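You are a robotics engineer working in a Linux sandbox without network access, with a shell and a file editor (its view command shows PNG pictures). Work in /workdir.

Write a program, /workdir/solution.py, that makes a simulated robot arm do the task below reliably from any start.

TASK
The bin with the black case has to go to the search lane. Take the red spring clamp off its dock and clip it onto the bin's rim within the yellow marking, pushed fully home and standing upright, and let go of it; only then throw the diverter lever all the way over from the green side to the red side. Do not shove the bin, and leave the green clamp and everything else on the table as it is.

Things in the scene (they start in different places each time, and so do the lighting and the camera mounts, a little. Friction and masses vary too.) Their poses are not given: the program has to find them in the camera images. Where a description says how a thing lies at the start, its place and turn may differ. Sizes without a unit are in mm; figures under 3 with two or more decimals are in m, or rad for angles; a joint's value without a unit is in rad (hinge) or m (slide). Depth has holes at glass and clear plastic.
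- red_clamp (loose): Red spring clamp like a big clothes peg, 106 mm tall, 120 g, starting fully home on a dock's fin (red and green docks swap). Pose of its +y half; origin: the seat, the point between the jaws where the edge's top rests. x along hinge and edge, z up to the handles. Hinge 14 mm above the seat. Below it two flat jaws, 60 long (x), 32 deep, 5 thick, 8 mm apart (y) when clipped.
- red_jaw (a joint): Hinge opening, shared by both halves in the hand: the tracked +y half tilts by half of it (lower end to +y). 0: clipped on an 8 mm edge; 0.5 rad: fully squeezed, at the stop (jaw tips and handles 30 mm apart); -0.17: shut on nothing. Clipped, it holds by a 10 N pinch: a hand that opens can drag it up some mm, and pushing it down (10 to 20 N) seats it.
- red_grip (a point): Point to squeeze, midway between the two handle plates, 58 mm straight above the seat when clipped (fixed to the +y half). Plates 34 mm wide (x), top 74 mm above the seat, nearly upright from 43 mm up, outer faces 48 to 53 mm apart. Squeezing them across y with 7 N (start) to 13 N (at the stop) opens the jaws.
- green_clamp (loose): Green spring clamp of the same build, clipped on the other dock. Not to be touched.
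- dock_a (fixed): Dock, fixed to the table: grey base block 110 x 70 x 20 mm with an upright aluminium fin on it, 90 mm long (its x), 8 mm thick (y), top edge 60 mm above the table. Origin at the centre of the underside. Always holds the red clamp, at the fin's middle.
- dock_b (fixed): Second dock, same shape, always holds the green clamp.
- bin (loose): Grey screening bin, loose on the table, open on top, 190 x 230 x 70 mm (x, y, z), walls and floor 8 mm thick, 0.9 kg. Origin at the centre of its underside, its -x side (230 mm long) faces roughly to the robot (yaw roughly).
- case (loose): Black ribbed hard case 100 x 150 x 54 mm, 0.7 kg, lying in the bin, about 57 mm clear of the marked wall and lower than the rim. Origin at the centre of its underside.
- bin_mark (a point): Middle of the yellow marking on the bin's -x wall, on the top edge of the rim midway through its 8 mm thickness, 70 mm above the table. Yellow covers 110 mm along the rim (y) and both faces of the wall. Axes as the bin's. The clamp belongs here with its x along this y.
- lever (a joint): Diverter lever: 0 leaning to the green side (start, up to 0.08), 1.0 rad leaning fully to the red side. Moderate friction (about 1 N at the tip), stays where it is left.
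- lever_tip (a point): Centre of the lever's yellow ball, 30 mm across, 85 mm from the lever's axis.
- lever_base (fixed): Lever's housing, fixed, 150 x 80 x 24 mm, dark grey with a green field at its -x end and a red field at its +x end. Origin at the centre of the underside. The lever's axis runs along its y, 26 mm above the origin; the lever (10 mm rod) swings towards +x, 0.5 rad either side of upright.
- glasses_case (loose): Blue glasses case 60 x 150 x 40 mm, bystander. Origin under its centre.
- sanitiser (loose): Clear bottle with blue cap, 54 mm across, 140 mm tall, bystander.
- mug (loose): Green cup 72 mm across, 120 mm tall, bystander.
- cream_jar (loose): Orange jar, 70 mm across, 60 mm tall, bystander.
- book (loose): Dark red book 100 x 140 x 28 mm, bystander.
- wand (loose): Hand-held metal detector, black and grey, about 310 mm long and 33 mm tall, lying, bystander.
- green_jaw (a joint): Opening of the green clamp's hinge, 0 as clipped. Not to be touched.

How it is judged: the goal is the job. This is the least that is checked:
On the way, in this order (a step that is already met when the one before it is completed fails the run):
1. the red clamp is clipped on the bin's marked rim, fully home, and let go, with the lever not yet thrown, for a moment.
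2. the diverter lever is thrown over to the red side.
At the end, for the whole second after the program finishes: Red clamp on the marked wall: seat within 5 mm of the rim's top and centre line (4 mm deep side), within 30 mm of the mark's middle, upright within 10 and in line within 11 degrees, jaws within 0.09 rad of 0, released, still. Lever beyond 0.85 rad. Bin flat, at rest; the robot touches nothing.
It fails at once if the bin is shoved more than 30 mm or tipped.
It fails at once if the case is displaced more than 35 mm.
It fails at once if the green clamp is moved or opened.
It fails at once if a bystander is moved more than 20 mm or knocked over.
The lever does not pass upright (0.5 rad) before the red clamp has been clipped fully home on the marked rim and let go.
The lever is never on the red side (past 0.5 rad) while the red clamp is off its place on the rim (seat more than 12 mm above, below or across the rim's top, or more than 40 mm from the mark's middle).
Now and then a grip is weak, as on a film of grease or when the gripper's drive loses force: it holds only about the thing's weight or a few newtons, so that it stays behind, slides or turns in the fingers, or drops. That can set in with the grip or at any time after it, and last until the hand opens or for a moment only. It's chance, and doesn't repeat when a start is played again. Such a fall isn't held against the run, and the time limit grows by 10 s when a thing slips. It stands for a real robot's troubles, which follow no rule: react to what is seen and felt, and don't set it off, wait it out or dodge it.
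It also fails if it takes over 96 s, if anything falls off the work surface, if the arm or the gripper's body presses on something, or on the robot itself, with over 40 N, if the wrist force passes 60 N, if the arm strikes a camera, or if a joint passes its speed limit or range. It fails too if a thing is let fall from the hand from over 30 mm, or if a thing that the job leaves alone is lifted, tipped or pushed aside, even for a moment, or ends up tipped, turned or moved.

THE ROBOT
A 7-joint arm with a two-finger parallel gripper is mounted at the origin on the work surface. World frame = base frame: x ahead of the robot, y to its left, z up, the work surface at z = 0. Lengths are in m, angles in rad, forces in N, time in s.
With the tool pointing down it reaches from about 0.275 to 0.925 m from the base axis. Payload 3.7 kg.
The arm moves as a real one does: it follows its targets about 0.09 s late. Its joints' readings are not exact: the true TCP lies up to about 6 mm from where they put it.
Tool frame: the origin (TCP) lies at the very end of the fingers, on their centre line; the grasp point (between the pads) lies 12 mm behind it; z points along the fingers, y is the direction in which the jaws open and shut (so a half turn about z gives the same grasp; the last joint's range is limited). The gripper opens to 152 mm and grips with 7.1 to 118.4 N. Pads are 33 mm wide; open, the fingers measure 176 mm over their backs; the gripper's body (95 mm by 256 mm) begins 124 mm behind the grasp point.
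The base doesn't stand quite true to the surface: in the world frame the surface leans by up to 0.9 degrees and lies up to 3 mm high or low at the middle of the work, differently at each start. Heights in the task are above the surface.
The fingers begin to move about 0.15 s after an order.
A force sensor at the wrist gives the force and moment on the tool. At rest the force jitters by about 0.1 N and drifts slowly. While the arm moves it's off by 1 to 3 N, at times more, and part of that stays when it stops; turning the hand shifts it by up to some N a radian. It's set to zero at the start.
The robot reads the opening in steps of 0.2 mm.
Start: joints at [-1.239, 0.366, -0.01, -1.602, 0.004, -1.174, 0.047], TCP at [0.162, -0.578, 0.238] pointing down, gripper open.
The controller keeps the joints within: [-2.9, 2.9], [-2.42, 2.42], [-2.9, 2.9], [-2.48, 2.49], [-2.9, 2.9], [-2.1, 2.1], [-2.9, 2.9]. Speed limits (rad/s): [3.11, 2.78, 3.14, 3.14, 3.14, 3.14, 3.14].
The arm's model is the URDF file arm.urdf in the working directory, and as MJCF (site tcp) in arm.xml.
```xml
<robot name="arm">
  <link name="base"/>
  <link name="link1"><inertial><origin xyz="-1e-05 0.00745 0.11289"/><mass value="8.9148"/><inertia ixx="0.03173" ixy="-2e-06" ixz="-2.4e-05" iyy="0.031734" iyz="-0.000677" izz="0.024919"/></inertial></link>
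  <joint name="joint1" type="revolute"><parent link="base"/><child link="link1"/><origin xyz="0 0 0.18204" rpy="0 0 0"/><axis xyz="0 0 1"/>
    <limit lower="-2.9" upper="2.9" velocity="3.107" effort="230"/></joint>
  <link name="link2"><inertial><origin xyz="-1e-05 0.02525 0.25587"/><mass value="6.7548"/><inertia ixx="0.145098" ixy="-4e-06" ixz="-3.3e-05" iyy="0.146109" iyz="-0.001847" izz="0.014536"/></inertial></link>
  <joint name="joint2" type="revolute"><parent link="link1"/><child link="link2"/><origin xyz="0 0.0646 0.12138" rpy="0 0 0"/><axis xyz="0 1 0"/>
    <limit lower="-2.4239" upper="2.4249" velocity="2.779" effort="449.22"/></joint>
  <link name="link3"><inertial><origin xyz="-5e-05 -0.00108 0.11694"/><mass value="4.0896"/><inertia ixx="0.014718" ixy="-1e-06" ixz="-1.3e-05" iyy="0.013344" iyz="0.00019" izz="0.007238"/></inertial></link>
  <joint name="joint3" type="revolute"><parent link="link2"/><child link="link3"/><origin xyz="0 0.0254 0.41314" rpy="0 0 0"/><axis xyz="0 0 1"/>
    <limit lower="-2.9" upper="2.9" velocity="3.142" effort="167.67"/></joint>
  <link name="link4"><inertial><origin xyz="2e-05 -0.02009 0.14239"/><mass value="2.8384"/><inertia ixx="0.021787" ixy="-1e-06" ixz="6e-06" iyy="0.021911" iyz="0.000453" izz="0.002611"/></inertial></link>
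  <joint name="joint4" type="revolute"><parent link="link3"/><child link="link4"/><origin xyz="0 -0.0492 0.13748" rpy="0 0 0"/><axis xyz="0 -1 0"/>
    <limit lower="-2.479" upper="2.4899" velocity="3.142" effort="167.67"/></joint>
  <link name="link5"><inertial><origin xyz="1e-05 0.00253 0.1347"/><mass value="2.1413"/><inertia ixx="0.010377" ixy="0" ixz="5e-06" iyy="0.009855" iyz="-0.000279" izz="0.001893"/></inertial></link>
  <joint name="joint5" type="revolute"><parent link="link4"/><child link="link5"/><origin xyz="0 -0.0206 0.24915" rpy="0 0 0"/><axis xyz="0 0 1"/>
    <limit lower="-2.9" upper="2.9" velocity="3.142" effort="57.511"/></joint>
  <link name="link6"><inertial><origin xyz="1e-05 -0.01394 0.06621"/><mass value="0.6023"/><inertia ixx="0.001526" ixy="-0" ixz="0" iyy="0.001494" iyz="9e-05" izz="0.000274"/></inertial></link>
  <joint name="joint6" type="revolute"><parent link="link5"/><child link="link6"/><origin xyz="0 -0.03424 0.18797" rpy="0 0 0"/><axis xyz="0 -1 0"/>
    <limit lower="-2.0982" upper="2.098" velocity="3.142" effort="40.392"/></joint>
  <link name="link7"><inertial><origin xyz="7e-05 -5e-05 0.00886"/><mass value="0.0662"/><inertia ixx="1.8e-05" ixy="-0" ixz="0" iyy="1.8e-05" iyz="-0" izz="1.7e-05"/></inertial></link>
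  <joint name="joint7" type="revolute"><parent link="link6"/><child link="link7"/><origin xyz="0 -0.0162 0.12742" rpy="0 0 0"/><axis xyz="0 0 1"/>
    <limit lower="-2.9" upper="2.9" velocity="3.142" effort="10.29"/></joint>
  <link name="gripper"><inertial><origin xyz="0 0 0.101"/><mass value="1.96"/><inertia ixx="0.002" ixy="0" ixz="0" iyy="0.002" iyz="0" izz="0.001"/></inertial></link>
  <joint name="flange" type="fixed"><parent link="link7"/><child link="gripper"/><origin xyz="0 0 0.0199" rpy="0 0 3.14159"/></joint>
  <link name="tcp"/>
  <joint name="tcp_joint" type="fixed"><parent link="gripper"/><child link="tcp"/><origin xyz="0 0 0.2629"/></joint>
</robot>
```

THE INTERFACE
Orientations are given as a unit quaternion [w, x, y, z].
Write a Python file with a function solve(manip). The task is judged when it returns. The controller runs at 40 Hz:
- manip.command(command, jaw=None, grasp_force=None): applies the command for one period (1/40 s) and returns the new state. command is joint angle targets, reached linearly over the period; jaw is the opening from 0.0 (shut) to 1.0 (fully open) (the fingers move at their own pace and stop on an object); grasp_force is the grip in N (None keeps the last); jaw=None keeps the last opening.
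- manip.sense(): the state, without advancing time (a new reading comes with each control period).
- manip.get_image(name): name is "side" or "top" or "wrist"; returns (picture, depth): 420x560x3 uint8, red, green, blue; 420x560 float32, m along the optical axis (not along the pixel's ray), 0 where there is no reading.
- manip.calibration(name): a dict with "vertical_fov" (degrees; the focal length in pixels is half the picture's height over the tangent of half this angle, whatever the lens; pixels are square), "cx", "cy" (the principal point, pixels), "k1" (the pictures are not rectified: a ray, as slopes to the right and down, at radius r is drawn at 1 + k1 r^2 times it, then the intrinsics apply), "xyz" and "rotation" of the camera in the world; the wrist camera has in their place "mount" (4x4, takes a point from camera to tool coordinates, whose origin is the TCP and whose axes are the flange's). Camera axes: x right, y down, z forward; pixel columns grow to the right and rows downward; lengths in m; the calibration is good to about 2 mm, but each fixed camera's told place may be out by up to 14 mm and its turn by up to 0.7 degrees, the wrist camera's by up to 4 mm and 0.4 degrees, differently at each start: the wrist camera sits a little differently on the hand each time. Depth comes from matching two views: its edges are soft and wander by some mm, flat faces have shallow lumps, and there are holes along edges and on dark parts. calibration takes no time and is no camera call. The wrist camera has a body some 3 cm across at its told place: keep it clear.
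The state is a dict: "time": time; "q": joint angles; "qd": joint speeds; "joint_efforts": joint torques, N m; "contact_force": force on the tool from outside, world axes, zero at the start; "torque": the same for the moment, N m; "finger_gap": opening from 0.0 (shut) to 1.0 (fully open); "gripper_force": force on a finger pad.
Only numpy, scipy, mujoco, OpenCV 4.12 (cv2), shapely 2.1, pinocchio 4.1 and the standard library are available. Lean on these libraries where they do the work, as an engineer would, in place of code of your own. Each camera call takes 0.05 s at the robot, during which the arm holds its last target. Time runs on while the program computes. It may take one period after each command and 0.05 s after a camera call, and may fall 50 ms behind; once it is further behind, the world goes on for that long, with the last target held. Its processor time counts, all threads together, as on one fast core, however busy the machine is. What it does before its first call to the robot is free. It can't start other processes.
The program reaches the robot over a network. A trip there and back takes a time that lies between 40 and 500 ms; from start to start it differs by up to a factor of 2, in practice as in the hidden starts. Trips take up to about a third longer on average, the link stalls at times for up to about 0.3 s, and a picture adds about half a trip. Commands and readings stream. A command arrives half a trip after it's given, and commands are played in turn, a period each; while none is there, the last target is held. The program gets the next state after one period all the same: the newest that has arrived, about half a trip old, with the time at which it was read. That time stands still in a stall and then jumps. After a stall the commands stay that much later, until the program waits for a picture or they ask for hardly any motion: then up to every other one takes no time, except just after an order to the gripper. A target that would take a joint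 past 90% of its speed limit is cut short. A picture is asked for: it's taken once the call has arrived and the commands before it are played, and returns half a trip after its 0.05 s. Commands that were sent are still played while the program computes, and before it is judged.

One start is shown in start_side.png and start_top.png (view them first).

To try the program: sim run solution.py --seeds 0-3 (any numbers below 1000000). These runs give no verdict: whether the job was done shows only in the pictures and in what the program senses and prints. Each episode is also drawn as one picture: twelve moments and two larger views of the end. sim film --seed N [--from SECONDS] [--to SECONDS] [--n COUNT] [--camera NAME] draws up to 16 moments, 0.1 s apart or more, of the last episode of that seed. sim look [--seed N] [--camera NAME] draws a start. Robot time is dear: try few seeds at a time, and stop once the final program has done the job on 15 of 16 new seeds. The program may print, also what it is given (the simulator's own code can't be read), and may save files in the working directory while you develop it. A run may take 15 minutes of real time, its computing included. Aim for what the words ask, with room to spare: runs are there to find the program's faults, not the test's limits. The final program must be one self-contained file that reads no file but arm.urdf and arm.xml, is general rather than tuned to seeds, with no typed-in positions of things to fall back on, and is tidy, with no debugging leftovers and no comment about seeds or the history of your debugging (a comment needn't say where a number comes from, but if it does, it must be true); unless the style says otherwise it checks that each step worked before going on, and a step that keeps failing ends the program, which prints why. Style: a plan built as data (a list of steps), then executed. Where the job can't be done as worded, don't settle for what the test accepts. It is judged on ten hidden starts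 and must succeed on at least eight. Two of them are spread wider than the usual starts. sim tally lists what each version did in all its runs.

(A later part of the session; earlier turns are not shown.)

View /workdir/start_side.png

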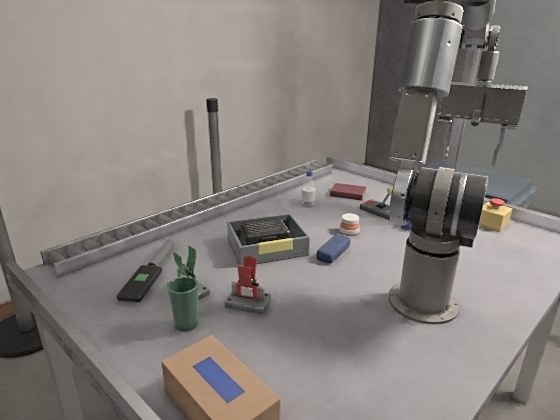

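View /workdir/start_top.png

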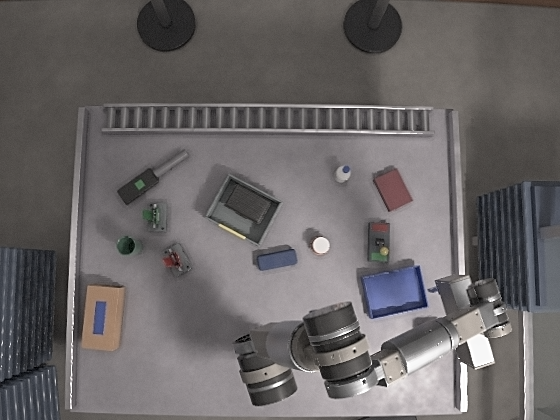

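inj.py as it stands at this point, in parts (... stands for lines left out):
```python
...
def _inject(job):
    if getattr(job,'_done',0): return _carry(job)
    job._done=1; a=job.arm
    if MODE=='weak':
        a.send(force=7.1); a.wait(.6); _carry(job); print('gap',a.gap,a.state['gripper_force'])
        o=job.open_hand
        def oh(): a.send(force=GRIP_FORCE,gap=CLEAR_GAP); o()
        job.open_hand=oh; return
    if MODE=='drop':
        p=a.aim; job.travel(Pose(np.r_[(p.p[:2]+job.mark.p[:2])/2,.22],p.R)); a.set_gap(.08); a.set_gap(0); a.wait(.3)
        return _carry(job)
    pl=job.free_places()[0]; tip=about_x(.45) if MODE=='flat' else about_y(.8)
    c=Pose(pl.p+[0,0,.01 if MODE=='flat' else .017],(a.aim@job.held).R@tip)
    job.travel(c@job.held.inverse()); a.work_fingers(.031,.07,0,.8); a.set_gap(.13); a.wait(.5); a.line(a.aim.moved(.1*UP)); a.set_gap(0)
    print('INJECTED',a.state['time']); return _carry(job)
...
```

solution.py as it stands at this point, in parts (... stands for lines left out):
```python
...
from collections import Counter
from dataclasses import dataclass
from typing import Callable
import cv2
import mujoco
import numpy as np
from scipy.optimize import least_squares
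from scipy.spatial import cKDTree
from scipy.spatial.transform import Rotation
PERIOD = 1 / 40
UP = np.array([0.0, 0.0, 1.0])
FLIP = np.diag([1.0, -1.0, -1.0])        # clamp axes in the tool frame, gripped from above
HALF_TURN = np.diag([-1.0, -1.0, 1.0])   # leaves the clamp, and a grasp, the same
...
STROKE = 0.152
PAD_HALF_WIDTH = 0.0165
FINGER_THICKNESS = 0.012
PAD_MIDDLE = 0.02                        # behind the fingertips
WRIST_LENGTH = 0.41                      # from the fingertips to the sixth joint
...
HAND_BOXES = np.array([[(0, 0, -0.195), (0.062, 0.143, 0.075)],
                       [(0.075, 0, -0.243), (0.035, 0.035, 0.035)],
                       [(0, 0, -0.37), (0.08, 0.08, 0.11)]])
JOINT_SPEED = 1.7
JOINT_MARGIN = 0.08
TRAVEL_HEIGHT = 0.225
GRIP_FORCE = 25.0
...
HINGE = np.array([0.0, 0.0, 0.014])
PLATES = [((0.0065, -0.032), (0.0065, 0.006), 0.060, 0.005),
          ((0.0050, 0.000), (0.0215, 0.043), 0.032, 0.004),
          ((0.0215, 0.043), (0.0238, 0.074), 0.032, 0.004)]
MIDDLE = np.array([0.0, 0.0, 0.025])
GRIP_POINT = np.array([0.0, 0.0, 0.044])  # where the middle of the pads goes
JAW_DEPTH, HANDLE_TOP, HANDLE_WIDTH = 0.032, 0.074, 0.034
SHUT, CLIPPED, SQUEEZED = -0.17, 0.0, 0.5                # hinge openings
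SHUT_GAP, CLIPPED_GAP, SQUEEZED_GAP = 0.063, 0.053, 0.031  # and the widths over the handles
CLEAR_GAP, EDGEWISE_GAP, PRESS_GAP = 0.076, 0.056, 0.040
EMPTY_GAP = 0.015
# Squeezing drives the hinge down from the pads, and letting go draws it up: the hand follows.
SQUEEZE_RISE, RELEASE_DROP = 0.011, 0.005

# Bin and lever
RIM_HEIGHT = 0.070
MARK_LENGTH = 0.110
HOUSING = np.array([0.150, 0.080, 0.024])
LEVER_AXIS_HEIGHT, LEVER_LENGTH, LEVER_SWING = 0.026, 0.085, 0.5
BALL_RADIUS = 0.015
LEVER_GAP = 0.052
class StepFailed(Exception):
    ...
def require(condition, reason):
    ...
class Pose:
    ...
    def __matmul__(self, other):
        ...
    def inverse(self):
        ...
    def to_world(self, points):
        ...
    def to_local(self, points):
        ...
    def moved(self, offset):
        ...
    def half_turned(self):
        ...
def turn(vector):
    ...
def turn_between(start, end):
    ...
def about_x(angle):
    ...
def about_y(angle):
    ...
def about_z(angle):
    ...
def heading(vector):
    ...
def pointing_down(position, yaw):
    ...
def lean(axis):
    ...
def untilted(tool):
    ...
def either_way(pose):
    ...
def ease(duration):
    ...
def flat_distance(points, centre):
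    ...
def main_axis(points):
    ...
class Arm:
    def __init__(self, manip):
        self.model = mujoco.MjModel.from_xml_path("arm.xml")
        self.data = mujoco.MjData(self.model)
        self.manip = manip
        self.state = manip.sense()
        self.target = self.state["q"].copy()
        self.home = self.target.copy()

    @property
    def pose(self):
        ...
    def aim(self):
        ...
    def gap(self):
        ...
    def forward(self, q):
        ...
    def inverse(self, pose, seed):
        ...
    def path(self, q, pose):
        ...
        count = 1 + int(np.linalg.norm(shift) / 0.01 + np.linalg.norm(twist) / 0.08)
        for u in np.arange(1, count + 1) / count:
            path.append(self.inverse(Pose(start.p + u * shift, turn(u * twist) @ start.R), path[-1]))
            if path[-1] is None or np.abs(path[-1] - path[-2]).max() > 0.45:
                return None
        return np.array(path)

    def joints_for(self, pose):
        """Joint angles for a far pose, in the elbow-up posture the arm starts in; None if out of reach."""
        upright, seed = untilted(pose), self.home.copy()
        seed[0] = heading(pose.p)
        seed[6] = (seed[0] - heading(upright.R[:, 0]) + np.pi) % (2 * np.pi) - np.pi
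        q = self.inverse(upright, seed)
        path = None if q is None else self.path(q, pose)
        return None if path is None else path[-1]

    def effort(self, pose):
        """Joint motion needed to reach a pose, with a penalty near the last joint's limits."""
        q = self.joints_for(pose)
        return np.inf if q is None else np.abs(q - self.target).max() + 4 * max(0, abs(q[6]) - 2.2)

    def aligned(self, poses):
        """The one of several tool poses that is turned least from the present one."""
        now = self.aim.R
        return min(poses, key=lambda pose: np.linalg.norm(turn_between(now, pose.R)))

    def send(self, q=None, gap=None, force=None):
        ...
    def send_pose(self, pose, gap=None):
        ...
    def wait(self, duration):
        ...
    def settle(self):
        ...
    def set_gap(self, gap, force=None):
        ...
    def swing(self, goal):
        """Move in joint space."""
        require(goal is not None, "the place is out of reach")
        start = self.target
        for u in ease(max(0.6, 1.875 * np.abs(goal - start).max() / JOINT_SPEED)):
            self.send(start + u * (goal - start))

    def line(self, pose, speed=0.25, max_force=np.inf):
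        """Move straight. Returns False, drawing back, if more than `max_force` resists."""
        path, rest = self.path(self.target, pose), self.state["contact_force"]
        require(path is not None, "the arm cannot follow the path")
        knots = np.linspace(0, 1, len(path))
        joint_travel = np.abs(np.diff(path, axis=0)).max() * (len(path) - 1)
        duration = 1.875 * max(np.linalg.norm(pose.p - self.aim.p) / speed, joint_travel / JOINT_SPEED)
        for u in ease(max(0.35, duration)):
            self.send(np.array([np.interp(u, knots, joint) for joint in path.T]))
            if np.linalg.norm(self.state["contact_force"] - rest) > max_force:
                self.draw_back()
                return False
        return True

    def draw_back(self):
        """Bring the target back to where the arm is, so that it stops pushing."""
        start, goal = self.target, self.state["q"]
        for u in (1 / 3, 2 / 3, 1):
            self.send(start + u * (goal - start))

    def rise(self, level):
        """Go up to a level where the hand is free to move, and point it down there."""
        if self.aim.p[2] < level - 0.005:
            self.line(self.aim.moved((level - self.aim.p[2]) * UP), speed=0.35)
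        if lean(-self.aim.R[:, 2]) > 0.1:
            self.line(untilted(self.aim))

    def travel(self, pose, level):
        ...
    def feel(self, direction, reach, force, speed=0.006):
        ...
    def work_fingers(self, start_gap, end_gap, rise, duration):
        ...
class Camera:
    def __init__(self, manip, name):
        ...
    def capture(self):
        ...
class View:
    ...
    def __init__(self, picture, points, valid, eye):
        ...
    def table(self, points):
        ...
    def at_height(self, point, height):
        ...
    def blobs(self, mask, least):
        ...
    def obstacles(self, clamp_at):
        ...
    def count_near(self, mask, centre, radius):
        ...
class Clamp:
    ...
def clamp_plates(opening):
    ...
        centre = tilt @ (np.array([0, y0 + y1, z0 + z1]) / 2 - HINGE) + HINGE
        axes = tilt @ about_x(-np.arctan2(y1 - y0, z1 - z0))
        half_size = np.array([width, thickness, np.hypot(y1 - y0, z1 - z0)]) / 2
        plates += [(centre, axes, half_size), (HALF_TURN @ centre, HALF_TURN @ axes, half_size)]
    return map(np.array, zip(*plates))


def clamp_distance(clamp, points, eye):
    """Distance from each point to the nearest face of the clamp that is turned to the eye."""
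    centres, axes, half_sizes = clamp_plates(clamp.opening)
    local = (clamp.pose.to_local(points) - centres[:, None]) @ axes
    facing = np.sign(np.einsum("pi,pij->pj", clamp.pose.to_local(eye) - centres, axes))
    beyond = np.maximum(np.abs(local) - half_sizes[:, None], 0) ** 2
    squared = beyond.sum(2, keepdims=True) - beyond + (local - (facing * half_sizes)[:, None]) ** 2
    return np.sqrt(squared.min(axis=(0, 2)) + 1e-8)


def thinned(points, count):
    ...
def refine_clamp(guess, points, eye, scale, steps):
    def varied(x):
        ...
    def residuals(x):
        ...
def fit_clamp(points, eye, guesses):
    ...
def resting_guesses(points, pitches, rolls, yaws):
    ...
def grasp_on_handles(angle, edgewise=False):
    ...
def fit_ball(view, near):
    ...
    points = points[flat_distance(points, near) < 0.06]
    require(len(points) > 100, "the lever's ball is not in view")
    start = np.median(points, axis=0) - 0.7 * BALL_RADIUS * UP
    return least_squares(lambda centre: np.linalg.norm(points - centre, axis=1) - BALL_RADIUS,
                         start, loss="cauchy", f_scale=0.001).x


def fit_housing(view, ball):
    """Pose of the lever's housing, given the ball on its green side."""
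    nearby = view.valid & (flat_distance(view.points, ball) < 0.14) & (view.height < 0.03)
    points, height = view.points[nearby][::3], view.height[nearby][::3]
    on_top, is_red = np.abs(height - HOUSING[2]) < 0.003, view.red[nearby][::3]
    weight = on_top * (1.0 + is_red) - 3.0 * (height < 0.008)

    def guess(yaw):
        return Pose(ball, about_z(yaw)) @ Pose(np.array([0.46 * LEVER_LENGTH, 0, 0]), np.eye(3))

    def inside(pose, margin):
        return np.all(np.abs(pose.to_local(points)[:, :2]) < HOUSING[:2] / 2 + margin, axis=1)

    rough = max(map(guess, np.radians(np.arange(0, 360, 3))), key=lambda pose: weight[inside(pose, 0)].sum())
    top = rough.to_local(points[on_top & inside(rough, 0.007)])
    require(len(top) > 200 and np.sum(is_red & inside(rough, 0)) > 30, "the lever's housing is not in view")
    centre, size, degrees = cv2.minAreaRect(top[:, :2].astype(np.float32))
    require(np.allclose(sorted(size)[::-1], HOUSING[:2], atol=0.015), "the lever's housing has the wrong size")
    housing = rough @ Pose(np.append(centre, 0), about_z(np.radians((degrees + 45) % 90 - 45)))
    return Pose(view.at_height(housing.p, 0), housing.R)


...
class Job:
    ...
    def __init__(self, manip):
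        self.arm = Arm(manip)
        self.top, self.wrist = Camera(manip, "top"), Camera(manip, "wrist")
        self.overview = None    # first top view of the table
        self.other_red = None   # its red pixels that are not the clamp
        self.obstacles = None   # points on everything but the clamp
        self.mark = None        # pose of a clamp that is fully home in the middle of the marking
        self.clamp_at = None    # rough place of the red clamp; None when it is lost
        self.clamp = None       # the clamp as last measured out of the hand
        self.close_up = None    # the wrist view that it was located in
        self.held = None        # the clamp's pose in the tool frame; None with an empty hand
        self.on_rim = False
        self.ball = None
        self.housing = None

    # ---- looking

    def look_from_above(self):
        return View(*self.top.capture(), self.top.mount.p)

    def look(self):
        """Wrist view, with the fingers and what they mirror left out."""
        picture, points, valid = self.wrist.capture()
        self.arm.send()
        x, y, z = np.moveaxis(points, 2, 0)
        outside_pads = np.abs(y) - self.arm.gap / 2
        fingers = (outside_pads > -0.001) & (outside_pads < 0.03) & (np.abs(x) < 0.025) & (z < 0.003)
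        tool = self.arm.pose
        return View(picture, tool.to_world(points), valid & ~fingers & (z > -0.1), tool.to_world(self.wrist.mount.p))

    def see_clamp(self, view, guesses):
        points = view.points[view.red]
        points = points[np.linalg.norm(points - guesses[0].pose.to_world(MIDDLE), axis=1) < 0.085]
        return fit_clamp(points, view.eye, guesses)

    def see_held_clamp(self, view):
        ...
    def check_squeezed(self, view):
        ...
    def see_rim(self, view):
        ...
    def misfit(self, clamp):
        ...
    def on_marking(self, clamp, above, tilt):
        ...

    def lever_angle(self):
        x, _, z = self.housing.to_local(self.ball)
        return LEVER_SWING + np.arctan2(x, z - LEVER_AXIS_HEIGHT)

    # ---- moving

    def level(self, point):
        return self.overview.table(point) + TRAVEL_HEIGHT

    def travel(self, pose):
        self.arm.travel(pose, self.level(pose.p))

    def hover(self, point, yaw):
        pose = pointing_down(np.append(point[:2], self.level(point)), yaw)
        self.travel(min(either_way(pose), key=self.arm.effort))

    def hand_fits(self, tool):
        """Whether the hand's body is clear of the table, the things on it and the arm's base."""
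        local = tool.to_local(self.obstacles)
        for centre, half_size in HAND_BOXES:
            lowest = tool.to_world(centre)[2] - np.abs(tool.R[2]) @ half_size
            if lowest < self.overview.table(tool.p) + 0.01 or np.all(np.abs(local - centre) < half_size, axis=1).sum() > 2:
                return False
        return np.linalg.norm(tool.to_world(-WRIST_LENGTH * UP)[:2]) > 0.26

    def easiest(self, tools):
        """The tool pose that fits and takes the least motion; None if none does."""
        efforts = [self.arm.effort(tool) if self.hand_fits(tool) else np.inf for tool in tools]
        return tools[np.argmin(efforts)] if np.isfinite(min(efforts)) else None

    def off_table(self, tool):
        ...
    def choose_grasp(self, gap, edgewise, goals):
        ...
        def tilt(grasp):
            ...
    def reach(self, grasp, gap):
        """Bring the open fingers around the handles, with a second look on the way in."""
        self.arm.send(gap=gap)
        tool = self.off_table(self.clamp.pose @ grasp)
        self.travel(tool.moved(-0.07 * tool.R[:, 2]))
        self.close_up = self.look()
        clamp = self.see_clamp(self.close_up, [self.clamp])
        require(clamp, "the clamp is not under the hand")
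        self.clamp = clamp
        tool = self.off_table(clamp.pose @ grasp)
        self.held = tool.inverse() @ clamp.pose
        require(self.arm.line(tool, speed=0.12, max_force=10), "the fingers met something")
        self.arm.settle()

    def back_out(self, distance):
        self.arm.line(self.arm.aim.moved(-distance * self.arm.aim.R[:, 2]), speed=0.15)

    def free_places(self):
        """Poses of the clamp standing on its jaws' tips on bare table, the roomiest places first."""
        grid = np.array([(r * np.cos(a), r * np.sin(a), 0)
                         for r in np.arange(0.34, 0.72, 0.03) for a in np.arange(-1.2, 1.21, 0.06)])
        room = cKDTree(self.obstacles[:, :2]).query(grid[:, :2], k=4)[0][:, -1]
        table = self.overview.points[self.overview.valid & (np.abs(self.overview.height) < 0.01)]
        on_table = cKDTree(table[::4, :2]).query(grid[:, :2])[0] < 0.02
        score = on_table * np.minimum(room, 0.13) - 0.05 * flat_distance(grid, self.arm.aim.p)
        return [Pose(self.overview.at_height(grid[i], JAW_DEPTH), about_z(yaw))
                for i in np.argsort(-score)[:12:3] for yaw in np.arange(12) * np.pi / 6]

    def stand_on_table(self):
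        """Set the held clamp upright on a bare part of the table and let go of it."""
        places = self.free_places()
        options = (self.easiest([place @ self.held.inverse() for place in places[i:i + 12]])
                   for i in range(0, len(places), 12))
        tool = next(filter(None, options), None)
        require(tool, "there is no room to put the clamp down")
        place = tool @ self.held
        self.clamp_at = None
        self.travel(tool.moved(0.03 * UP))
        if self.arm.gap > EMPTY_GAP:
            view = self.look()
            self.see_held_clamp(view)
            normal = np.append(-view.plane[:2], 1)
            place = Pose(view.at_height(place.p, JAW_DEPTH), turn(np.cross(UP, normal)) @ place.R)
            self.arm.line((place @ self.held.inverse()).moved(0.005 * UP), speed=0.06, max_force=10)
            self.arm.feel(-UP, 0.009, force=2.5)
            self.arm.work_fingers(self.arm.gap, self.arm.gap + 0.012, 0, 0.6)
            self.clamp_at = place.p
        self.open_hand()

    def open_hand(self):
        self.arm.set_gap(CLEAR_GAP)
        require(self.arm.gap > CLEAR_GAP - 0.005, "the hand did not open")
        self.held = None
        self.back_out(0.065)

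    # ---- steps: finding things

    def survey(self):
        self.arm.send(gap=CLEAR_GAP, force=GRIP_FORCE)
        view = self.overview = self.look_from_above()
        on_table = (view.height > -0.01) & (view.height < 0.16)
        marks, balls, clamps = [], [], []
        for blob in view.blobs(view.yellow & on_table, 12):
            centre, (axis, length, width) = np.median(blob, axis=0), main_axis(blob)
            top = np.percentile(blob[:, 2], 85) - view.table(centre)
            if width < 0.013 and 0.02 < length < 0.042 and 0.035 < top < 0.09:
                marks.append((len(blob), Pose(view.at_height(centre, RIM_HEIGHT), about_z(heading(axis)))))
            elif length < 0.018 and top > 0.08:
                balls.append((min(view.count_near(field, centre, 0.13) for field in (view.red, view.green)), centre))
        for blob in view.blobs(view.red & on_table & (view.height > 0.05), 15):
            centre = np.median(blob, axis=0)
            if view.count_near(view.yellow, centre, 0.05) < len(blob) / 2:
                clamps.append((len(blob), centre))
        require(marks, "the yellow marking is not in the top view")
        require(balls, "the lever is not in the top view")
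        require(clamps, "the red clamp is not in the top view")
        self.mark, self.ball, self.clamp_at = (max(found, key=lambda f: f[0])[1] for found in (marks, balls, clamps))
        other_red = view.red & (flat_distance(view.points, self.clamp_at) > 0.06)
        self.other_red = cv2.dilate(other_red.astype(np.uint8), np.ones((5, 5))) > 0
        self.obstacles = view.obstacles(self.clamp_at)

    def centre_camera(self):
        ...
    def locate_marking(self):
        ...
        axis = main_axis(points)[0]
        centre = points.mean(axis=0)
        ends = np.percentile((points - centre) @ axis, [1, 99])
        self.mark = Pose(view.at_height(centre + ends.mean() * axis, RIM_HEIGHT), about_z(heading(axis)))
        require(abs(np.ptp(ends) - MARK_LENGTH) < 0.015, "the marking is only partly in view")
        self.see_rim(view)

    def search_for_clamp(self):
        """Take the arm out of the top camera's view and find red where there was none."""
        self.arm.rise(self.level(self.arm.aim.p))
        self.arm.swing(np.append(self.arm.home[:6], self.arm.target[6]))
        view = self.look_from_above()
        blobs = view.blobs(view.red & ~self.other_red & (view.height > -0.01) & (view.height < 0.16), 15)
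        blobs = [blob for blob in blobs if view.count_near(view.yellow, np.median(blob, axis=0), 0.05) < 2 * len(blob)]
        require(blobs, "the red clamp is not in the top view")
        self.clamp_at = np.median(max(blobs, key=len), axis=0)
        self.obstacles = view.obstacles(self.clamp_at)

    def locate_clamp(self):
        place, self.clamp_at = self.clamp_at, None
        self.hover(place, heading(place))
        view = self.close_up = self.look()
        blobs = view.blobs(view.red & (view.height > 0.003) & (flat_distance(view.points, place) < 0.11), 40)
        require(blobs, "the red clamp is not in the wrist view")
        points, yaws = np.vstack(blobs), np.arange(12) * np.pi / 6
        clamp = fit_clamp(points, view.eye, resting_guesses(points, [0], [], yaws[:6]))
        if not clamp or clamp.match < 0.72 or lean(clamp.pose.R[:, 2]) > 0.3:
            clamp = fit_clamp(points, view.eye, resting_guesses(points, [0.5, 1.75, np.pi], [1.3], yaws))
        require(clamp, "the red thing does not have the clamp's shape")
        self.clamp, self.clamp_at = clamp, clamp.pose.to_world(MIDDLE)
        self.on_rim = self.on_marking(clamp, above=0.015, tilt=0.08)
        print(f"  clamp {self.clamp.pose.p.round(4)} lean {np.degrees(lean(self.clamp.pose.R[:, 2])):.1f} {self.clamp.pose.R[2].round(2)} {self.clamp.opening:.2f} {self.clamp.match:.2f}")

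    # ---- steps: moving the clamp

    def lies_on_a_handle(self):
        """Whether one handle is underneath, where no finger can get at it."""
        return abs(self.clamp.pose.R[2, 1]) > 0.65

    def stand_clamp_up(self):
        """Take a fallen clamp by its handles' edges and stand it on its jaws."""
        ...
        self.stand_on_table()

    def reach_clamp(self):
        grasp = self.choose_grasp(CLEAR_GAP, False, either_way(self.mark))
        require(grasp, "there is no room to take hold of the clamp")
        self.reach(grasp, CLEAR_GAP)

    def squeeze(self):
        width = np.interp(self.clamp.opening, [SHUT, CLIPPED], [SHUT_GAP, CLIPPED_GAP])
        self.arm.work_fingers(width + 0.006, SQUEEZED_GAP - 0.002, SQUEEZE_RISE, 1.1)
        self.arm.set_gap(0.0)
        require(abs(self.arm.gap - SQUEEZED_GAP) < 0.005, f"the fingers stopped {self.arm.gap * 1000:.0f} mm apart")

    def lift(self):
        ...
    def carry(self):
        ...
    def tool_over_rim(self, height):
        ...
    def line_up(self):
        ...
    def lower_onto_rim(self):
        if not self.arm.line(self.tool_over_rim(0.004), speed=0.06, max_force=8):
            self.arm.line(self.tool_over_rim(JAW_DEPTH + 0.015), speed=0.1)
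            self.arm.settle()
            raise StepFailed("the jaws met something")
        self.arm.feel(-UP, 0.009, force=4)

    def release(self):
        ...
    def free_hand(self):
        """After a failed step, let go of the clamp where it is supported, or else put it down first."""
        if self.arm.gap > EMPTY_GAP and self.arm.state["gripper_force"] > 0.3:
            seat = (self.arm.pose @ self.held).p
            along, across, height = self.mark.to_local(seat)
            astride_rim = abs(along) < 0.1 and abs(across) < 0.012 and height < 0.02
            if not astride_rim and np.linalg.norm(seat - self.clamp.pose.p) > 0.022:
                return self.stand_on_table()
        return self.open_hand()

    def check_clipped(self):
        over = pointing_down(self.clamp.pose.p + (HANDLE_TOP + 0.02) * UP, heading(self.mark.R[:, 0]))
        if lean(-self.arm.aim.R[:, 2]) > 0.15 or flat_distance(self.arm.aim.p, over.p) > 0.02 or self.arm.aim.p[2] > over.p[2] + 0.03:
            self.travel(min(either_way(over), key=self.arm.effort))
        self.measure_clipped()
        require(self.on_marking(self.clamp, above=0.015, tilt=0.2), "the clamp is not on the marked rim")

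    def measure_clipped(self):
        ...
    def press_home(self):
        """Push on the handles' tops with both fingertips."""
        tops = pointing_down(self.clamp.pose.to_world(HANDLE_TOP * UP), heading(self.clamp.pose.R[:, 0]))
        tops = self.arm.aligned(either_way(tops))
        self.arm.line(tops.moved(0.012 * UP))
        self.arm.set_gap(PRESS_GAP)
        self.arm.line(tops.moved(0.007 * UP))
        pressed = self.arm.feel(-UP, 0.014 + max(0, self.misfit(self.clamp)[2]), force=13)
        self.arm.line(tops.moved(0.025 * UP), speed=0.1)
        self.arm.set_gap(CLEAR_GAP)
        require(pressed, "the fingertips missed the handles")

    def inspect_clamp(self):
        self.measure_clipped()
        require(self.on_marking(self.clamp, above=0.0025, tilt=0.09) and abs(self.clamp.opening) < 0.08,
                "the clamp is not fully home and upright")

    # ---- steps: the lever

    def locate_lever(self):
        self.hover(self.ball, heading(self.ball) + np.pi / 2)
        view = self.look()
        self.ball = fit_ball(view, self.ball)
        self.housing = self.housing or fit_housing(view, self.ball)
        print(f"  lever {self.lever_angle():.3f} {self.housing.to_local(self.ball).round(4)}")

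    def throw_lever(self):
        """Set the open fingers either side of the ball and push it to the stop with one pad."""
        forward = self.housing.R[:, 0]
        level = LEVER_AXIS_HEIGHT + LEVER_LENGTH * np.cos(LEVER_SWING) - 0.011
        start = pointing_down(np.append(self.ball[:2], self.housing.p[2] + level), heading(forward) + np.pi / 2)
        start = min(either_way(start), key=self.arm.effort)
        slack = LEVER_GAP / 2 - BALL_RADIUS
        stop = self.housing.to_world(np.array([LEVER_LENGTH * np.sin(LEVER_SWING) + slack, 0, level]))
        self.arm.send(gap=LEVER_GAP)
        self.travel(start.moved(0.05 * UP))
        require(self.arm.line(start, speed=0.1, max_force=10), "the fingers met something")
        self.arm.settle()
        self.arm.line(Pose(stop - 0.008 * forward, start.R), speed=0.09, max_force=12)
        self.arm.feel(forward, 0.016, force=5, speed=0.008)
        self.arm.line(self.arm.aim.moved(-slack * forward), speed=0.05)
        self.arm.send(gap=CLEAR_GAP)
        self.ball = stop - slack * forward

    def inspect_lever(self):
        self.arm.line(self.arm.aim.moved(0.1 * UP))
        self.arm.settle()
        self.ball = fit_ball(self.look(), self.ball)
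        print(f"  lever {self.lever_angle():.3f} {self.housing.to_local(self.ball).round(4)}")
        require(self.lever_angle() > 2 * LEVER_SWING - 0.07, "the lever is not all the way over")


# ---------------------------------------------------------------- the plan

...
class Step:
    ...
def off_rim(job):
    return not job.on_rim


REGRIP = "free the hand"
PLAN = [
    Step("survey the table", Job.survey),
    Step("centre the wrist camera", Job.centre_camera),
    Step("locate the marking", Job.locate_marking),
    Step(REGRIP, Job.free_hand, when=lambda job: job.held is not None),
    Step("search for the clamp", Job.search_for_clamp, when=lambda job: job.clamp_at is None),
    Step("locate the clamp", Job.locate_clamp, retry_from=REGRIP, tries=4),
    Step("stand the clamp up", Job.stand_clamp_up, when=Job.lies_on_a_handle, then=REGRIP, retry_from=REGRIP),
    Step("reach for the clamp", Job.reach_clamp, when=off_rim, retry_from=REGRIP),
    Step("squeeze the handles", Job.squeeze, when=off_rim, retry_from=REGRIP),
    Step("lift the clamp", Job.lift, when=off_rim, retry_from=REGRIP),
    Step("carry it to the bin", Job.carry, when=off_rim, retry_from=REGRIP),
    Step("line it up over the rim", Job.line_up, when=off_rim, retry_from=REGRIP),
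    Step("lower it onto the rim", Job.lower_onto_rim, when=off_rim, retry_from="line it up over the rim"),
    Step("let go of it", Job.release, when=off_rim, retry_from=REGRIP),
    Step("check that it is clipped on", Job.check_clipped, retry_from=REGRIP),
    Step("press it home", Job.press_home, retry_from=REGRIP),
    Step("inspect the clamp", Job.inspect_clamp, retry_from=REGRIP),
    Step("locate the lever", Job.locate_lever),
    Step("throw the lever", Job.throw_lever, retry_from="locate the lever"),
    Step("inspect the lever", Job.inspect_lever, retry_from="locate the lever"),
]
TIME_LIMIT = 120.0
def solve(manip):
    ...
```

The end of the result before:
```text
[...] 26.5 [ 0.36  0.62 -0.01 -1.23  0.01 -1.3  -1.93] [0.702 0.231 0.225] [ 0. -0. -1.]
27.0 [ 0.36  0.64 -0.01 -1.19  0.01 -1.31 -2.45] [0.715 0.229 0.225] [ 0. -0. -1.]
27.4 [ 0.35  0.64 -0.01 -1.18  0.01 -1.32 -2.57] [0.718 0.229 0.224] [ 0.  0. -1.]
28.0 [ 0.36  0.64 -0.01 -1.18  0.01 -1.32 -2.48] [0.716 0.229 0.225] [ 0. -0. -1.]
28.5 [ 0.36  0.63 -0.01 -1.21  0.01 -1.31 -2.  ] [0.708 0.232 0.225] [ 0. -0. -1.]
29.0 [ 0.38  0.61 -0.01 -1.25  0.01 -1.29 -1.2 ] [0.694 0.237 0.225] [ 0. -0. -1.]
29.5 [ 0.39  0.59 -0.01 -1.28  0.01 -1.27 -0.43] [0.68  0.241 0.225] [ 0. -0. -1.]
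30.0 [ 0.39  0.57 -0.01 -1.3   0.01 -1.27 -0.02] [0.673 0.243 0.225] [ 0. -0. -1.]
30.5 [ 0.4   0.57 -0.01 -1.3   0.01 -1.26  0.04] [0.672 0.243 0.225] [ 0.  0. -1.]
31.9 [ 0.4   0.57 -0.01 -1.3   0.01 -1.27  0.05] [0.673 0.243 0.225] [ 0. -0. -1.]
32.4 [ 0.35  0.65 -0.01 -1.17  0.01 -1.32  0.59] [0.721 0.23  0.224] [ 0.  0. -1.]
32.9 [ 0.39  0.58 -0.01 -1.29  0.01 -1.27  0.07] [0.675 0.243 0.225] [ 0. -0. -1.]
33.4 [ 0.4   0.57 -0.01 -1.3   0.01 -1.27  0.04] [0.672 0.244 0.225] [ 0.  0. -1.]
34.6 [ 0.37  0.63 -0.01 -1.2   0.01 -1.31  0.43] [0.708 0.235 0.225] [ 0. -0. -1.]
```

```bash
cd /workdir; cat > edlib.py <<'E'
s=open('solution.py').read()
def rep(a,b,n=1):
    global s
    assert s.count(a)==n,(s.count(a),a); s=s.replace(a,b)
def between(a,b,new):
    global s
    i=s.index(a); j=s.index(b,i); s=s[:i]+new+s[j:]
def save(): open('solution.py','w').write(s)
E
cat > ed.py <<'E'
from edlib import *
rep("        self.home = self.target.copy()\n","        self.home = self.target.copy()\n        self.level = TRAVEL_HEIGHT    # where the hand is free to move about\n")
between("    def joints_for(self, pose):","    def aligned",'''    def above(self, pose):
        return pose.moved(max(0, self.level - pose.p[2]) * UP)

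    def joints_above(self, pose):
        """Joint angles with the tool pointing down above a pose, elbow up as at the start."""
        upright, seed = untilted(self.above(pose)), self.home.copy()
        seed[0] = heading(pose.p)
        seed[6] = (seed[0] - heading(upright.R[:, 0]) + np.pi) % (2 * np.pi) - np.pi
        return self.inverse(upright, seed)

    def effort(self, pose):
        """Joint motion that `travel` needs to reach a pose, penalised near the limits; inf if it cannot."""
        route = [self.target, self.joints_above(pose)]
        for stop in (self.above(pose), pose):
            path = None if route[-1] is None else self.path(route[-1], stop)
            route.append(None if path is None else path[-1])
        if route[-1] is None:
            return np.inf
        room = np.min(self.model.jnt_range[:, 1] - np.abs(route[1:]))
        return np.abs(np.diff(route, axis=0)).max(axis=1).sum() + 8 * max(0, 0.4 - room)

''')
between("    def line(self","    def draw_back",'''    def line(self, pose, speed=0.25, max_force=np.inf, gripping=False):
        """Move straight. Stops and returns False on meeting `max_force`, or if a grip gives way."""
        path, rest, gap = self.path(self.target, pose), self.state["contact_force"], self.gap
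        require(path is not None, "the arm cannot follow the path")
        knots = np.linspace(0, 1, len(path))
        joint_travel = np.abs(np.diff(path, axis=0)).max() * (len(path) - 1)
        if joint_travel < 1e-3:
            return True
        duration = 1.875 * max(np.linalg.norm(pose.p - self.aim.p) / speed, joint_travel / JOINT_SPEED)
        for u in ease(max(0.35, duration)):
            self.send(np.array([np.interp(u, knots, joint) for joint in path.T]))
            if np.linalg.norm(self.state["contact_force"] - rest) > max_force or (gripping and abs(self.gap - gap) > 0.004):
                self.draw_back()
                return False
        return True

''')
between("    def rise(self","    def feel(",'''    def rise(self):
        """Go up to where the hand is free to move, and point it down there."""
        if self.aim.p[2] < self.level - 0.01:
            self.line(self.above(self.aim), speed=0.35)
        if lean(-self.aim.R[:, 2]) > 0.2:
            self.line(untilted(self.aim))

    def travel(self, pose):
        """Go to `pose` from above and come to rest."""
        self.rise()
        self.swing(self.joints_above(pose))
        if lean(-pose.R[:, 2]) > 0.2:
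            self.line(self.above(pose))
        self.line(pose)
        self.settle()

''')
between("    def level(self, point)","    def hand_fits",'''    def hover(self, point, yaw):
        pose = pointing_down(np.append(point[:2], self.arm.level), yaw)
        self.arm.travel(min(either_way(pose), key=self.arm.effort))

''')
import edlib
edlib.s=edlib.s.replace("self.travel(","self.arm.travel(")
between("def fit_housing","# ------",'''def within_housing(housing, points, margin):
    return np.all(np.abs(housing.to_local(points)[:, :2]) < HOUSING[:2] / 2 + margin, axis=1)


def guess_housing(view, ball):
    """Rough pose of the lever's housing, given the ball on its green side."""
    nearby = view.valid & (flat_distance(view.points, ball) < 0.14) & (view.height < 0.03)
    points, height, is_red = view.points[nearby][::3], view.height[nearby][::3], view.red[nearby][::3]
    weight = (np.abs(height - HOUSING[2]) < 0.003) * (1.0 + is_red) - 3.0 * (height < 0.008)
    to_axis = Pose(np.array([LEVER_LENGTH * np.sin(LEVER_SWING - 0.04), 0, 0]), np.eye(3))
    guesses = [Pose(ball, about_z(yaw)) @ to_axis for yaw in np.radians(np.arange(0, 360, 3))]
    housing = max(guesses, key=lambda guess: weight[within_housing(guess, points, 0)].sum())
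    require(np.sum(is_red & within_housing(housing, points, 0)) > 30, "the lever's red field is not in view")
    return housing


def fit_housing(view, guess):
    """Fit a rectangle to the top of the housing, the largest flat patch near the guess."""
    flat = view.valid & (np.abs(view.height - HOUSING[2]) < 0.0025)
    flat[flat] = within_housing(guess, view.points[flat], 0.01)
    patches = view.blobs(cv2.erode(flat.astype(np.uint8), np.ones((3, 3))) > 0, 500)
    require(patches, "the lever's housing is not in view")
    centre, size, degrees = cv2.minAreaRect(guess.to_local(max(patches, key=len))[:, :2].astype(np.float32))
    require(np.allclose(sorted(size)[::-1], HOUSING[:2], atol=0.02), "the lever's housing has the wrong size")
    housing = guess @ Pose(np.append(centre, 0), about_z(np.radians((degrees + 45) % 90 - 45)))
    return Pose(view.at_height(housing.p, 0), housing.R)


''')
between("    def locate_lever","    def throw_lever",'''    def measure_lever(self):
        view = self.look()
        self.ball = fit_ball(view, self.ball)
        self.housing = fit_housing(view, self.housing or guess_housing(view, self.ball))
        print(f"  lever {self.lever_angle():.3f} {self.housing.to_local(self.ball).round(4)}")

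    def locate_lever(self):
        self.hover(self.ball, heading(self.ball) + np.pi / 2)
        self.measure_lever()

''')
between("    def inspect_lever","        require(self.lever_angle",'''    def inspect_lever(self):
        self.arm.rise()
        self.hover(self.housing.p, heading(self.arm.aim.R[:, 0]))
        self.measure_lever()
''')
rep('''        self.arm.rise()
        self.hover(self.housing.p''','''        self.hover(self.housing.p''')
rep('''self.top, self.wrist = Camera(manip, "top"), Camera(manip, "wrist")''','''self.top, self.side, self.wrist = (Camera(manip, name) for name in ("top", "side", "wrist"))''')
rep("# its red pixels that are not the clamp","# points on the red things that are not the clamp")
between("    def look_from_above","    def look(",'''    def look_with(self, fixed_camera):
        return View(*fixed_camera.capture(), fixed_camera.mount.p)

''')
rep("view = self.overview = self.look_from_above()","view = self.overview = self.look_with(self.top)")
between("        other_red = view.red &","        self.obstacles = view","""        red = np.vstack([seen.points[seen.red] for seen in (view, self.look_with(self.side))])
        self.other_red = cKDTree(red[flat_distance(red, self.clamp_at) > 0.07])
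        self.arm.level = view.table(self.mark.p) + TRAVEL_HEIGHT
""")
between("    def search_for_clamp","        self.on_rim = self.on_marking",'''    def search_for_clamp(self):
        """Take the arm out of the fixed cameras' way and find red where there was none."""
        self.arm.rise()
        self.arm.swing(np.append(self.arm.home[:6], self.arm.target[6]))
        views = [self.look_with(self.top), self.look_with(self.side)]
        blobs = [blob for view in views for blob in view.blobs(self.new_red(view), 12)]
        require(blobs, "neither fixed camera sees the red clamp")
        self.clamp_at = np.median(max(blobs, key=len), axis=0)
        self.obstacles = views[0].obstacles(self.clamp_at)

    def locate_clamp(self):
        place, self.clamp_at = self.clamp_at, None
        self.hover(place, heading(place))
        view = self.close_up = self.look()
        blobs = view.blobs(self.new_red(view) & (flat_distance(view.points, place) < 0.11), 40)
        require(blobs, "the red clamp is not in the wrist view")
        points, yaws = np.vstack(blobs), np.arange(12) * np.pi / 6
        clamp = fit_clamp(points, view.eye, resting_guesses(points, [0], [], yaws[:6]))
        if not clamp or clamp.match < 0.7 or lean(clamp.pose.R[:, 2]) > 0.3:
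            clamp = fit_clamp(points, view.eye, resting_guesses(points, [0.5, 1.75, np.pi], [1.3], yaws))
        require(clamp, "the red thing does not have the clamp's shape")
        self.clamp, self.clamp_at = clamp, clamp.pose.to_world(MIDDLE)
''')
rep('''    def see_clamp(self''','''    def new_red(self, view):
        """Mask of the red on the table that belongs to none of the other red things."""
        mask = view.red & (view.height > -0.005) & (view.height < 0.18) & (flat_distance(view.points, UP) < 1.0)
        mask[mask] = self.other_red.query(view.points[mask])[0] > 0.025
        return mask

    def see_clamp(self''')
between("        tool = self.off_table(clamp.pose @ grasp)\n","    def open_hand",'''        tool = self.off_table(clamp.pose @ grasp)
        self.held = tool.inverse() @ clamp.pose
        creep = 0.008 * (tool.p[2] < self.close_up.table(tool.p) + 0.04)    # the last bit near the table
        require(self.arm.line(tool.moved(creep * UP), speed=0.12, max_force=10), "the fingers met something")
        if creep and self.arm.feel(-UP, creep - 0.001, force=4, speed=0.012):
            self.arm.line(self.arm.aim.moved(0.003 * UP))
        self.arm.settle()

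    def free_places(self, attitude, height):
        """Clamp poses on bare table: for each of the roomiest places, a list of ways to face."""
        grid = np.array([(r * np.cos(a), r * np.sin(a), 0)
                         for r in np.arange(0.37, 0.68, 0.03) for a in np.arange(-1.2, 1.21, 0.06)])
        room = cKDTree(self.obstacles[:, :2]).query(grid[:, :2], k=4)[0][:, -1]
        table = self.overview.points[self.overview.valid & (np.abs(self.overview.height) < 0.01)]
        on_table = cKDTree(table[::4, :2]).query(grid[:, :2])[0] < 0.02
        score = on_table * np.minimum(room, 0.13) - 0.05 * flat_distance(grid, self.arm.aim.p)
        return [[Pose(self.overview.at_height(grid[i], height), about_z(yaw) @ attitude)
                 for yaw in np.arange(8) * np.pi / 4] for i in np.argsort(-score)[:12:4]]

    def standing_places(self):
        return self.free_places(np.eye(3), JAW_DEPTH)

    def lying_places(self):
        """Places for the clamp on its edge where the hand can then take it to the rim."""
        attitude = about_y(ON_EDGE)
        grasp = grasp_on_handles(-0.7)
        return [[place for place in ways if self.easiest(either_way(place @ grasp))]
                for ways in self.free_places(attitude, resting_height(attitude, SHUT))]

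    def put_down(self, places):
        """Set the held clamp down at the first of `places` that the hand can get to, and let go."""
        options = (self.easiest([turned @ self.held.inverse() for way in ways for turned in either_way(way)])
                   for ways in places)
        tool = next(filter(None, options), None)
        require(tool, "there is no room to put the clamp down")
        place, self.clamp_at = tool @ self.held, None
        self.arm.travel(tool.moved(0.025 * UP))
        if self.arm.gap > EMPTY_GAP:
            view = self.look()
            self.see_held_clamp(view)
            tilt = turn(np.cross(UP, np.append(-view.plane[:2], 1)))
            place = Pose(view.at_height(place.p, place.p[2] - self.overview.table(place.p)), tilt @ place.R)
            self.arm.line((place @ self.held.inverse()).moved(0.007 * UP), speed=0.06, max_force=10)
            self.arm.feel(-UP, 0.013, force=2.5, speed=0.008)
            self.arm.work_fingers(self.arm.gap, max(self.arm.gap + 0.01, SHUT_GAP), 0, 0.7)
            self.clamp_at = place.to_world(MIDDLE)
        self.open_hand()

''')
rep('''        self.back_out(0.065)
''','''        if self.arm.aim.p[2] < self.arm.level - 0.065:
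            self.arm.line(self.arm.aim.moved(-0.065 * self.arm.aim.R[:, 2]), speed=0.15)
''')
rep("if np.isfinite(min(efforts)) else","if np.isfinite(min(efforts, default=np.inf)) else")
rep('''def clamp_distance(''','''def resting_height(attitude, opening):
    """Height of the seat when the clamp, turned by `attitude`, touches the table."""
    centres, axes, half_sizes = clamp_plates(opening)
    return np.max((np.abs(attitude[2] @ axes) * half_sizes).sum(axis=1) - centres @ attitude[2])


def clamp_distance(''')
rep("[0.5, 1.75, np.pi], [1.3]","[0.5, ON_EDGE, np.pi], [ON_HANDLE]")
rep("EMPTY_GAP = 0.015\n","EMPTY_GAP = 0.015\nON_EDGE, ON_HANDLE = 1.76, 1.3           # how far a fallen clamp is tipped, about its y or its x\n")
between("    def lies_on_a_handle","    def squeeze",'''    def plan_grasp(self):
        """Choose a grasp that can take the clamp to the rim, if there is one as the clamp lies."""
        self.grasp = None if self.lies_on_a_handle() else self.choose_grasp(CLEAR_GAP, False, either_way(self.mark))

    def lies_on_a_handle(self):
        """Whether one handle is underneath, where no finger can get at it."""
        return abs(self.clamp.pose.R[2, 1]) > 0.65

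    def reposition_clamp(self):
        """Move a fallen clamp to where it can be squeezed and taken to the rim."""
        choices = [(EDGEWISE_GAP, True, self.standing_places), (CLEAR_GAP, False, self.lying_places)]
        for gap, edgewise, find_places in choices if self.lies_on_a_handle() else choices[::-1]:
            places = find_places()
            grasp = self.choose_grasp(gap, edgewise, [turned for way in places[0] for turned in either_way(way)])
            if grasp:
                break
        require(grasp, "there is no room to take hold of the fallen clamp")
        self.reach(grasp, gap)
        if edgewise:
            self.arm.set_gap(0.0)
            require(abs(self.arm.gap - HANDLE_WIDTH) < 0.013, "the fingers missed the handles' edges")
        else:
            self.squeeze()
        self.put_down(places)

    def reach_clamp(self):
        self.reach(self.grasp, CLEAR_GAP)

''')
rep("        self.on_rim = False\n","        self.grasp = None       # the planned tool pose in the clamp's frame\n        self.on_rim = False\n")
rep("return self.stand_on_table()","return self.put_down(self.standing_places())")
rep('''speed=0.06, max_force=8):
            self.arm.line(self.tool_over_rim(JAW_DEPTH + 0.015), speed=0.1)
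            self.arm.settle()
            raise StepFailed("the jaws met something")''','''speed=0.06, max_force=8, gripping=True):
            if abs(self.arm.gap - SQUEEZED_GAP) < 0.004:
                self.arm.line(self.tool_over_rim(JAW_DEPTH + 0.015), speed=0.1)
            self.arm.settle()
            raise StepFailed("the jaws met something, or the grip gave way")''')
between('''    Step("stand the clamp up"''','''    Step("reach for''','''    Step("plan the grasp", Job.plan_grasp, when=off_rim),
    Step("reposition the clamp", Job.reposition_clamp, when=lambda job: off_rim(job) and job.grasp is None,
         then=REGRIP, retry_from=REGRIP),
''')
rep('''        self.arm.line(tops.moved(0.012 * UP))
        self.arm.set_gap(PRESS_GAP)
''','''        self.arm.set_gap(PRESS_GAP)
''')
rep('''        self.arm.line(tops.moved(0.025 * UP), speed=0.1)
''','''        self.arm.line(tops.moved(0.02 * UP), speed=0.1)
''')
between("        over = pointing_down(self.clamp","        self.measure_clipped()",'''        over = pointing_down(self.clamp.pose.p + (HANDLE_TOP + 0.02) * UP, heading(self.mark.R[:, 0]))
        turned = self.arm.aligned(either_way(over))
        if np.linalg.norm(turn_between(self.arm.aim.R, turned.R)) < 0.2 and flat_distance(self.arm.aim.p, over.p) < 0.02:
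            self.arm.line(turned)
        else:
            self.arm.travel(min(either_way(over), key=self.arm.effort))
''')
save()
E
python ed.py; sed -i 's/job.travel/a.travel/g; s/job.free_places()\[0\]/job.standing_places()[0][0]/' inj.py
cat > mk.sh <<'E'
cat solution.py tail.py > dev.py
for m in drop weak flat edge; do (cat solution.py; echo "MODE='$m'"; cat inj.py tail.py) > dev_$m.py; done
E
sh mk.sh; sim run dev_drop.py --seeds 5-8 | grep -v -e misfit -e 'rim:'
```

```text
seed 5: ran (86.94 s, 4.49 s of it while the program computed)
  peaks (forces smoothed over 0.04 s; joint_speed as a share of its limit): {'wrist_N': 25.31, 'joint_speed': 0.55}
  printed:
    d/r_32707.pk
      0.0 s  survey the table
      0.0 s  centre the wrist camera
      0.7 s  locate the marking
      3.1 s  locate the clamp
      clamp [0.6081 0.3634 0.0686] lean 0.6 [0.   0.01 1.  ] -0.02 0.73
      5.2 s  plan the grasp
      5.2 s  reach for the clamp
      8.7 s  squeeze the handles
     10.5 s  lift the clamp
      in hand: [ 2.3 -0.6 29.1] [ 1.2 -0.2 -0.6] 0.49 0.75 gap 0.0311
     11.7 s  carry it to the bin
             failed: the clamp has left the hand
     18.0 s  free the hand
     19.5 s  search for the clamp
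     21.2 s  locate the clamp
      clamp [0.6456 0.2557 0.046 ] lean 106.4 [-0.96  0.06 -0.28] -0.19 0.62
     23.8 s  plan the grasp
     23.8 s  reposition the clamp
             failed: the arm cannot follow the path
     25.4 s  locate the clamp
      clamp [0.6463 0.2555 0.0468] lean 106.9 [ 0.95 -0.07 -0.29] -0.17 0.65
     26.8 s  plan the grasp
     26.8 s  reposition the clamp
             failed: the arm cannot follow the path
     28.2 s  locate the clamp
      clamp [0.646  0.2555 0.0449] lean 102.5 [ 0.96  0.16 -0.22] -0.18 0.64
     29.4 s  plan the grasp
     29.4 s  reach for the clamp
             failed: the arm cannot follow the path
     33.2 s  locate the clamp
      clamp [0.646  0.2555 0.0454] lean 106.4 [-0.96  0.04 -0.28] -0.18 0.62
     36.9 s  plan the grasp
     36.9 s  reach for the clamp
             failed: the arm cannot follow the path
     40.7 s  locate the clamp
      clamp [0.6447 0.2539 0.0385] lean 97.9 [-0.99 -0.1  -0.14] -0.24 0.65
     44.2 s  plan the grasp
     44.2 s  reach for the clamp
     53.1 s  squeeze the handles
     55.0 s  lift the clamp
      in hand: [46.3 -0.4  2.7] [106.5   4.2 140.9] 0.50 0.77 gap 0.0319
     56.2 s  carry it to the bin
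     62.1 s  line it up over the rim
      in hand: [46.6  0.3  1.4] [108.1   5.4 139.8] 0.50 0.82 gap 0.0319
     63.2 s  lower it onto the rim
     65.6 s  let go of it
     67.7 s  check that it is clipped on
     71.4 s  press it home
     74.9 s  inspect the clamp
     75.3 s  locate the lever
      lever -0.008 [-0.0411 -0.0023  0.0998]
     77.0 s  throw the lever
     83.7 s  inspect the lever
      lever 1.004 [ 0.041  -0.0016  0.1002]
    Done: the clamp is home on the marked rim and the lever is on the red side.
seed 6: stopped at 49.08 s: the force at the wrist passed 60 N (49.08 s, 2.23 s of it while the program computed)
  peaks (forces smoothed over 0.04 s; joint_speed as a share of its limit): {'wrist_N': 60.69, 'joint_speed': 0.55}
  printed:
    d/r_57699.pk
      0.0 s  survey the table
      0.0 s  centre the wrist camera
      0.7 s  locate the marking
      3.4 s  locate the clamp
      clamp [0.403  0.2968 0.0719] lean 1.4 [-0.02  0.01  1.  ] -0.03 0.81
      5.7 s  plan the grasp
      5.7 s  reach for the clamp
      9.0 s  squeeze the handles
     10.8 s  lift the clamp
      in hand: [ 3.8  0.2 29. ] [-0.2 -0.   0.2] 0.49 0.78 gap 0.0311
     12.0 s  carry it to the bin
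             failed: the clamp has left the hand
     19.0 s  free the hand
     20.5 s  search for the clamp
     22.4 s  locate the clamp
      clamp [0.4799 0.2328 0.0254] lean 74.6 [0.01 0.96 0.27] -0.21 0.80
     25.6 s  plan the grasp
     25.6 s  reposition the clamp
             failed: the fingers met something
     30.2 s  free the hand
     31.5 s  locate the clamp
      clamp [0.4784 0.2324 0.0249] lean 74.5 [0.01 0.96 0.27] -0.19 0.82
     34.6 s  plan the grasp
     34.6 s  reposition the clamp
             failed: the fingers met something
     39.5 s  free the hand
     40.8 s  locate the clamp
      clamp [0.4788 0.2333 0.0255] lean 74.8 [0.03 0.96 0.26] -0.20 0.79
     44.1 s  plan the grasp
     44.1 s  reposition the clamp
seed 7: ran (32.92 s, 3.32 s of it while the program computed)
  peaks (forces smoothed over 0.04 s; joint_speed as a share of its limit): {'wrist_N': 9.13, 'joint_speed': 0.56}
  printed:
    d/r_8173.pk
      0.0 s  survey the table
      0.0 s  centre the wrist camera
      0.7 s  locate the marking
      3.2 s  locate the clamp
      clamp [0.6048 0.3834 0.073 ] lean 0.8 [ 0.01 -0.01  1.  ] -0.01 0.79
      5.5 s  plan the grasp
      5.5 s  reach for the clamp
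      8.7 s  squeeze the handles
     10.5 s  lift the clamp
      in hand: [ 2.3 -2.4 27.6] [  -0.7    4.9 -179.9] 0.48 0.80 gap 0.0311
     11.8 s  carry it to the bin
             failed: the clamp has left the hand
     17.4 s  free the hand
     18.9 s  search for the clamp
     20.2 s  locate the clamp
      clamp [0.7378 0.1531 0.0416] lean 100.4 [-0.98  0.02 -0.18] -0.19 0.70
     22.9 s  plan the grasp
     22.9 s  reach for the clamp
             failed: the arm cannot follow the path
     24.2 s  locate the clamp
      clamp [0.7359 0.151  0.0426] lean 98.2 [-0.98 -0.13 -0.14] -0.23 0.60
     25.6 s  plan the grasp
     25.6 s  reposition the clamp
             failed: there is no room to take hold of the fallen clamp
     25.6 s  locate the clamp
      clamp [0.7354 0.1508 0.0427] lean 97.3 [-0.98 -0.13 -0.13] -0.23 0.60
     27.4 s  plan the grasp
     27.4 s  reach for the clamp
             failed: the arm cannot follow the path
     28.8 s  locate the clamp
      clamp [0.7359 0.1508 0.0424] lean 97.9 [-0.98 -0.12 -0.14] -0.24 0.60
     30.2 s  plan the grasp
     30.2 s  reach for the clamp
             failed: the arm cannot follow the path
    Stopped: could not reach for the clamp: the arm cannot follow the path.
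seed 8: ran (78.08 s, 1.6 s of it while the program computed)
  peaks (forces smoothed over 0.04 s; joint_speed as a share of its limit): {'wrist_N': 22.08, 'joint_speed': 0.55}
  printed:
    d/r_40706.pk
      0.0 s  survey the table
      0.0 s  centre the wrist camera
      0.7 s  locate the marking
      3.2 s  locate the clamp
      clamp [0.3839 0.2954 0.0661] lean 0.2 [-0. -0.  1.] -0.02 0.77
      5.5 s  plan the grasp
      5.5 s  reach for the clamp
      9.0 s  squeeze the handles
     10.8 s  lift the clamp
      in hand: [ 3.6 -0.1 29.7] [ 0.3 -0.3 -0.1] 0.49 0.81 gap 0.0311
     12.1 s  carry it to the bin
             failed: the clamp has left the hand
     18.3 s  free the hand
     19.8 s  search for the clamp
     21.3 s  locate the clamp
      clamp [0.358  0.1999 0.0206] lean 74.2 [0.   0.96 0.27] -0.19 0.78
     24.5 s  plan the grasp
     24.5 s  reposition the clamp
      in hand: [-21.1   0.8  16.8] [ 29.3 -32.  -86.5] -0.18 0.82 gap 0.0325
     40.5 s  locate the clamp
      clamp [0.3489 0.5677 0.04  ] lean 1.0 [-0.02 -0.    1.  ] -0.20 0.78
     44.2 s  plan the grasp
     44.2 s  reach for the clamp
     47.8 s  squeeze the handles
     49.6 s  lift the clamp
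      in hand: [ 2.7  3.7 29.3] [-4.6  0.7  0.1] 0.49 0.83 gap 0.0311
     50.9 s  carry it to the bin
     53.8 s  line it up over the rim
      in hand: [ 2.1  3.7 29.1] [-4.7  0.3  0.3] 0.49 0.78 gap 0.0311
     55.2 s  lower it onto the rim
     57.7 s  let go of it
     59.8 s  check that it is clipped on
     60.8 s  press it home
     65.6 s  inspect the clamp
     65.9 s  locate the lever
      lever 0.038 [-3.770e-02 -1.000e-04  1.016e-01]
     67.9 s  throw the lever
     74.9 s  inspect the lever
      lever 1.002 [ 0.0406 -0.0015  0.1001]
    Done: the clamp is home on the marked rim and the lever is on the red side.
seed 5 drawn, picture: /workdir/pics/film_21_5.png
seed 6 drawn, picture: /workdir/pics/film_21_6.png
seed 7 drawn, picture: /workdir/pics/film_21_7.png
seed 8 drawn, picture: /workdir/pics/film_21_8.png
4 run
```

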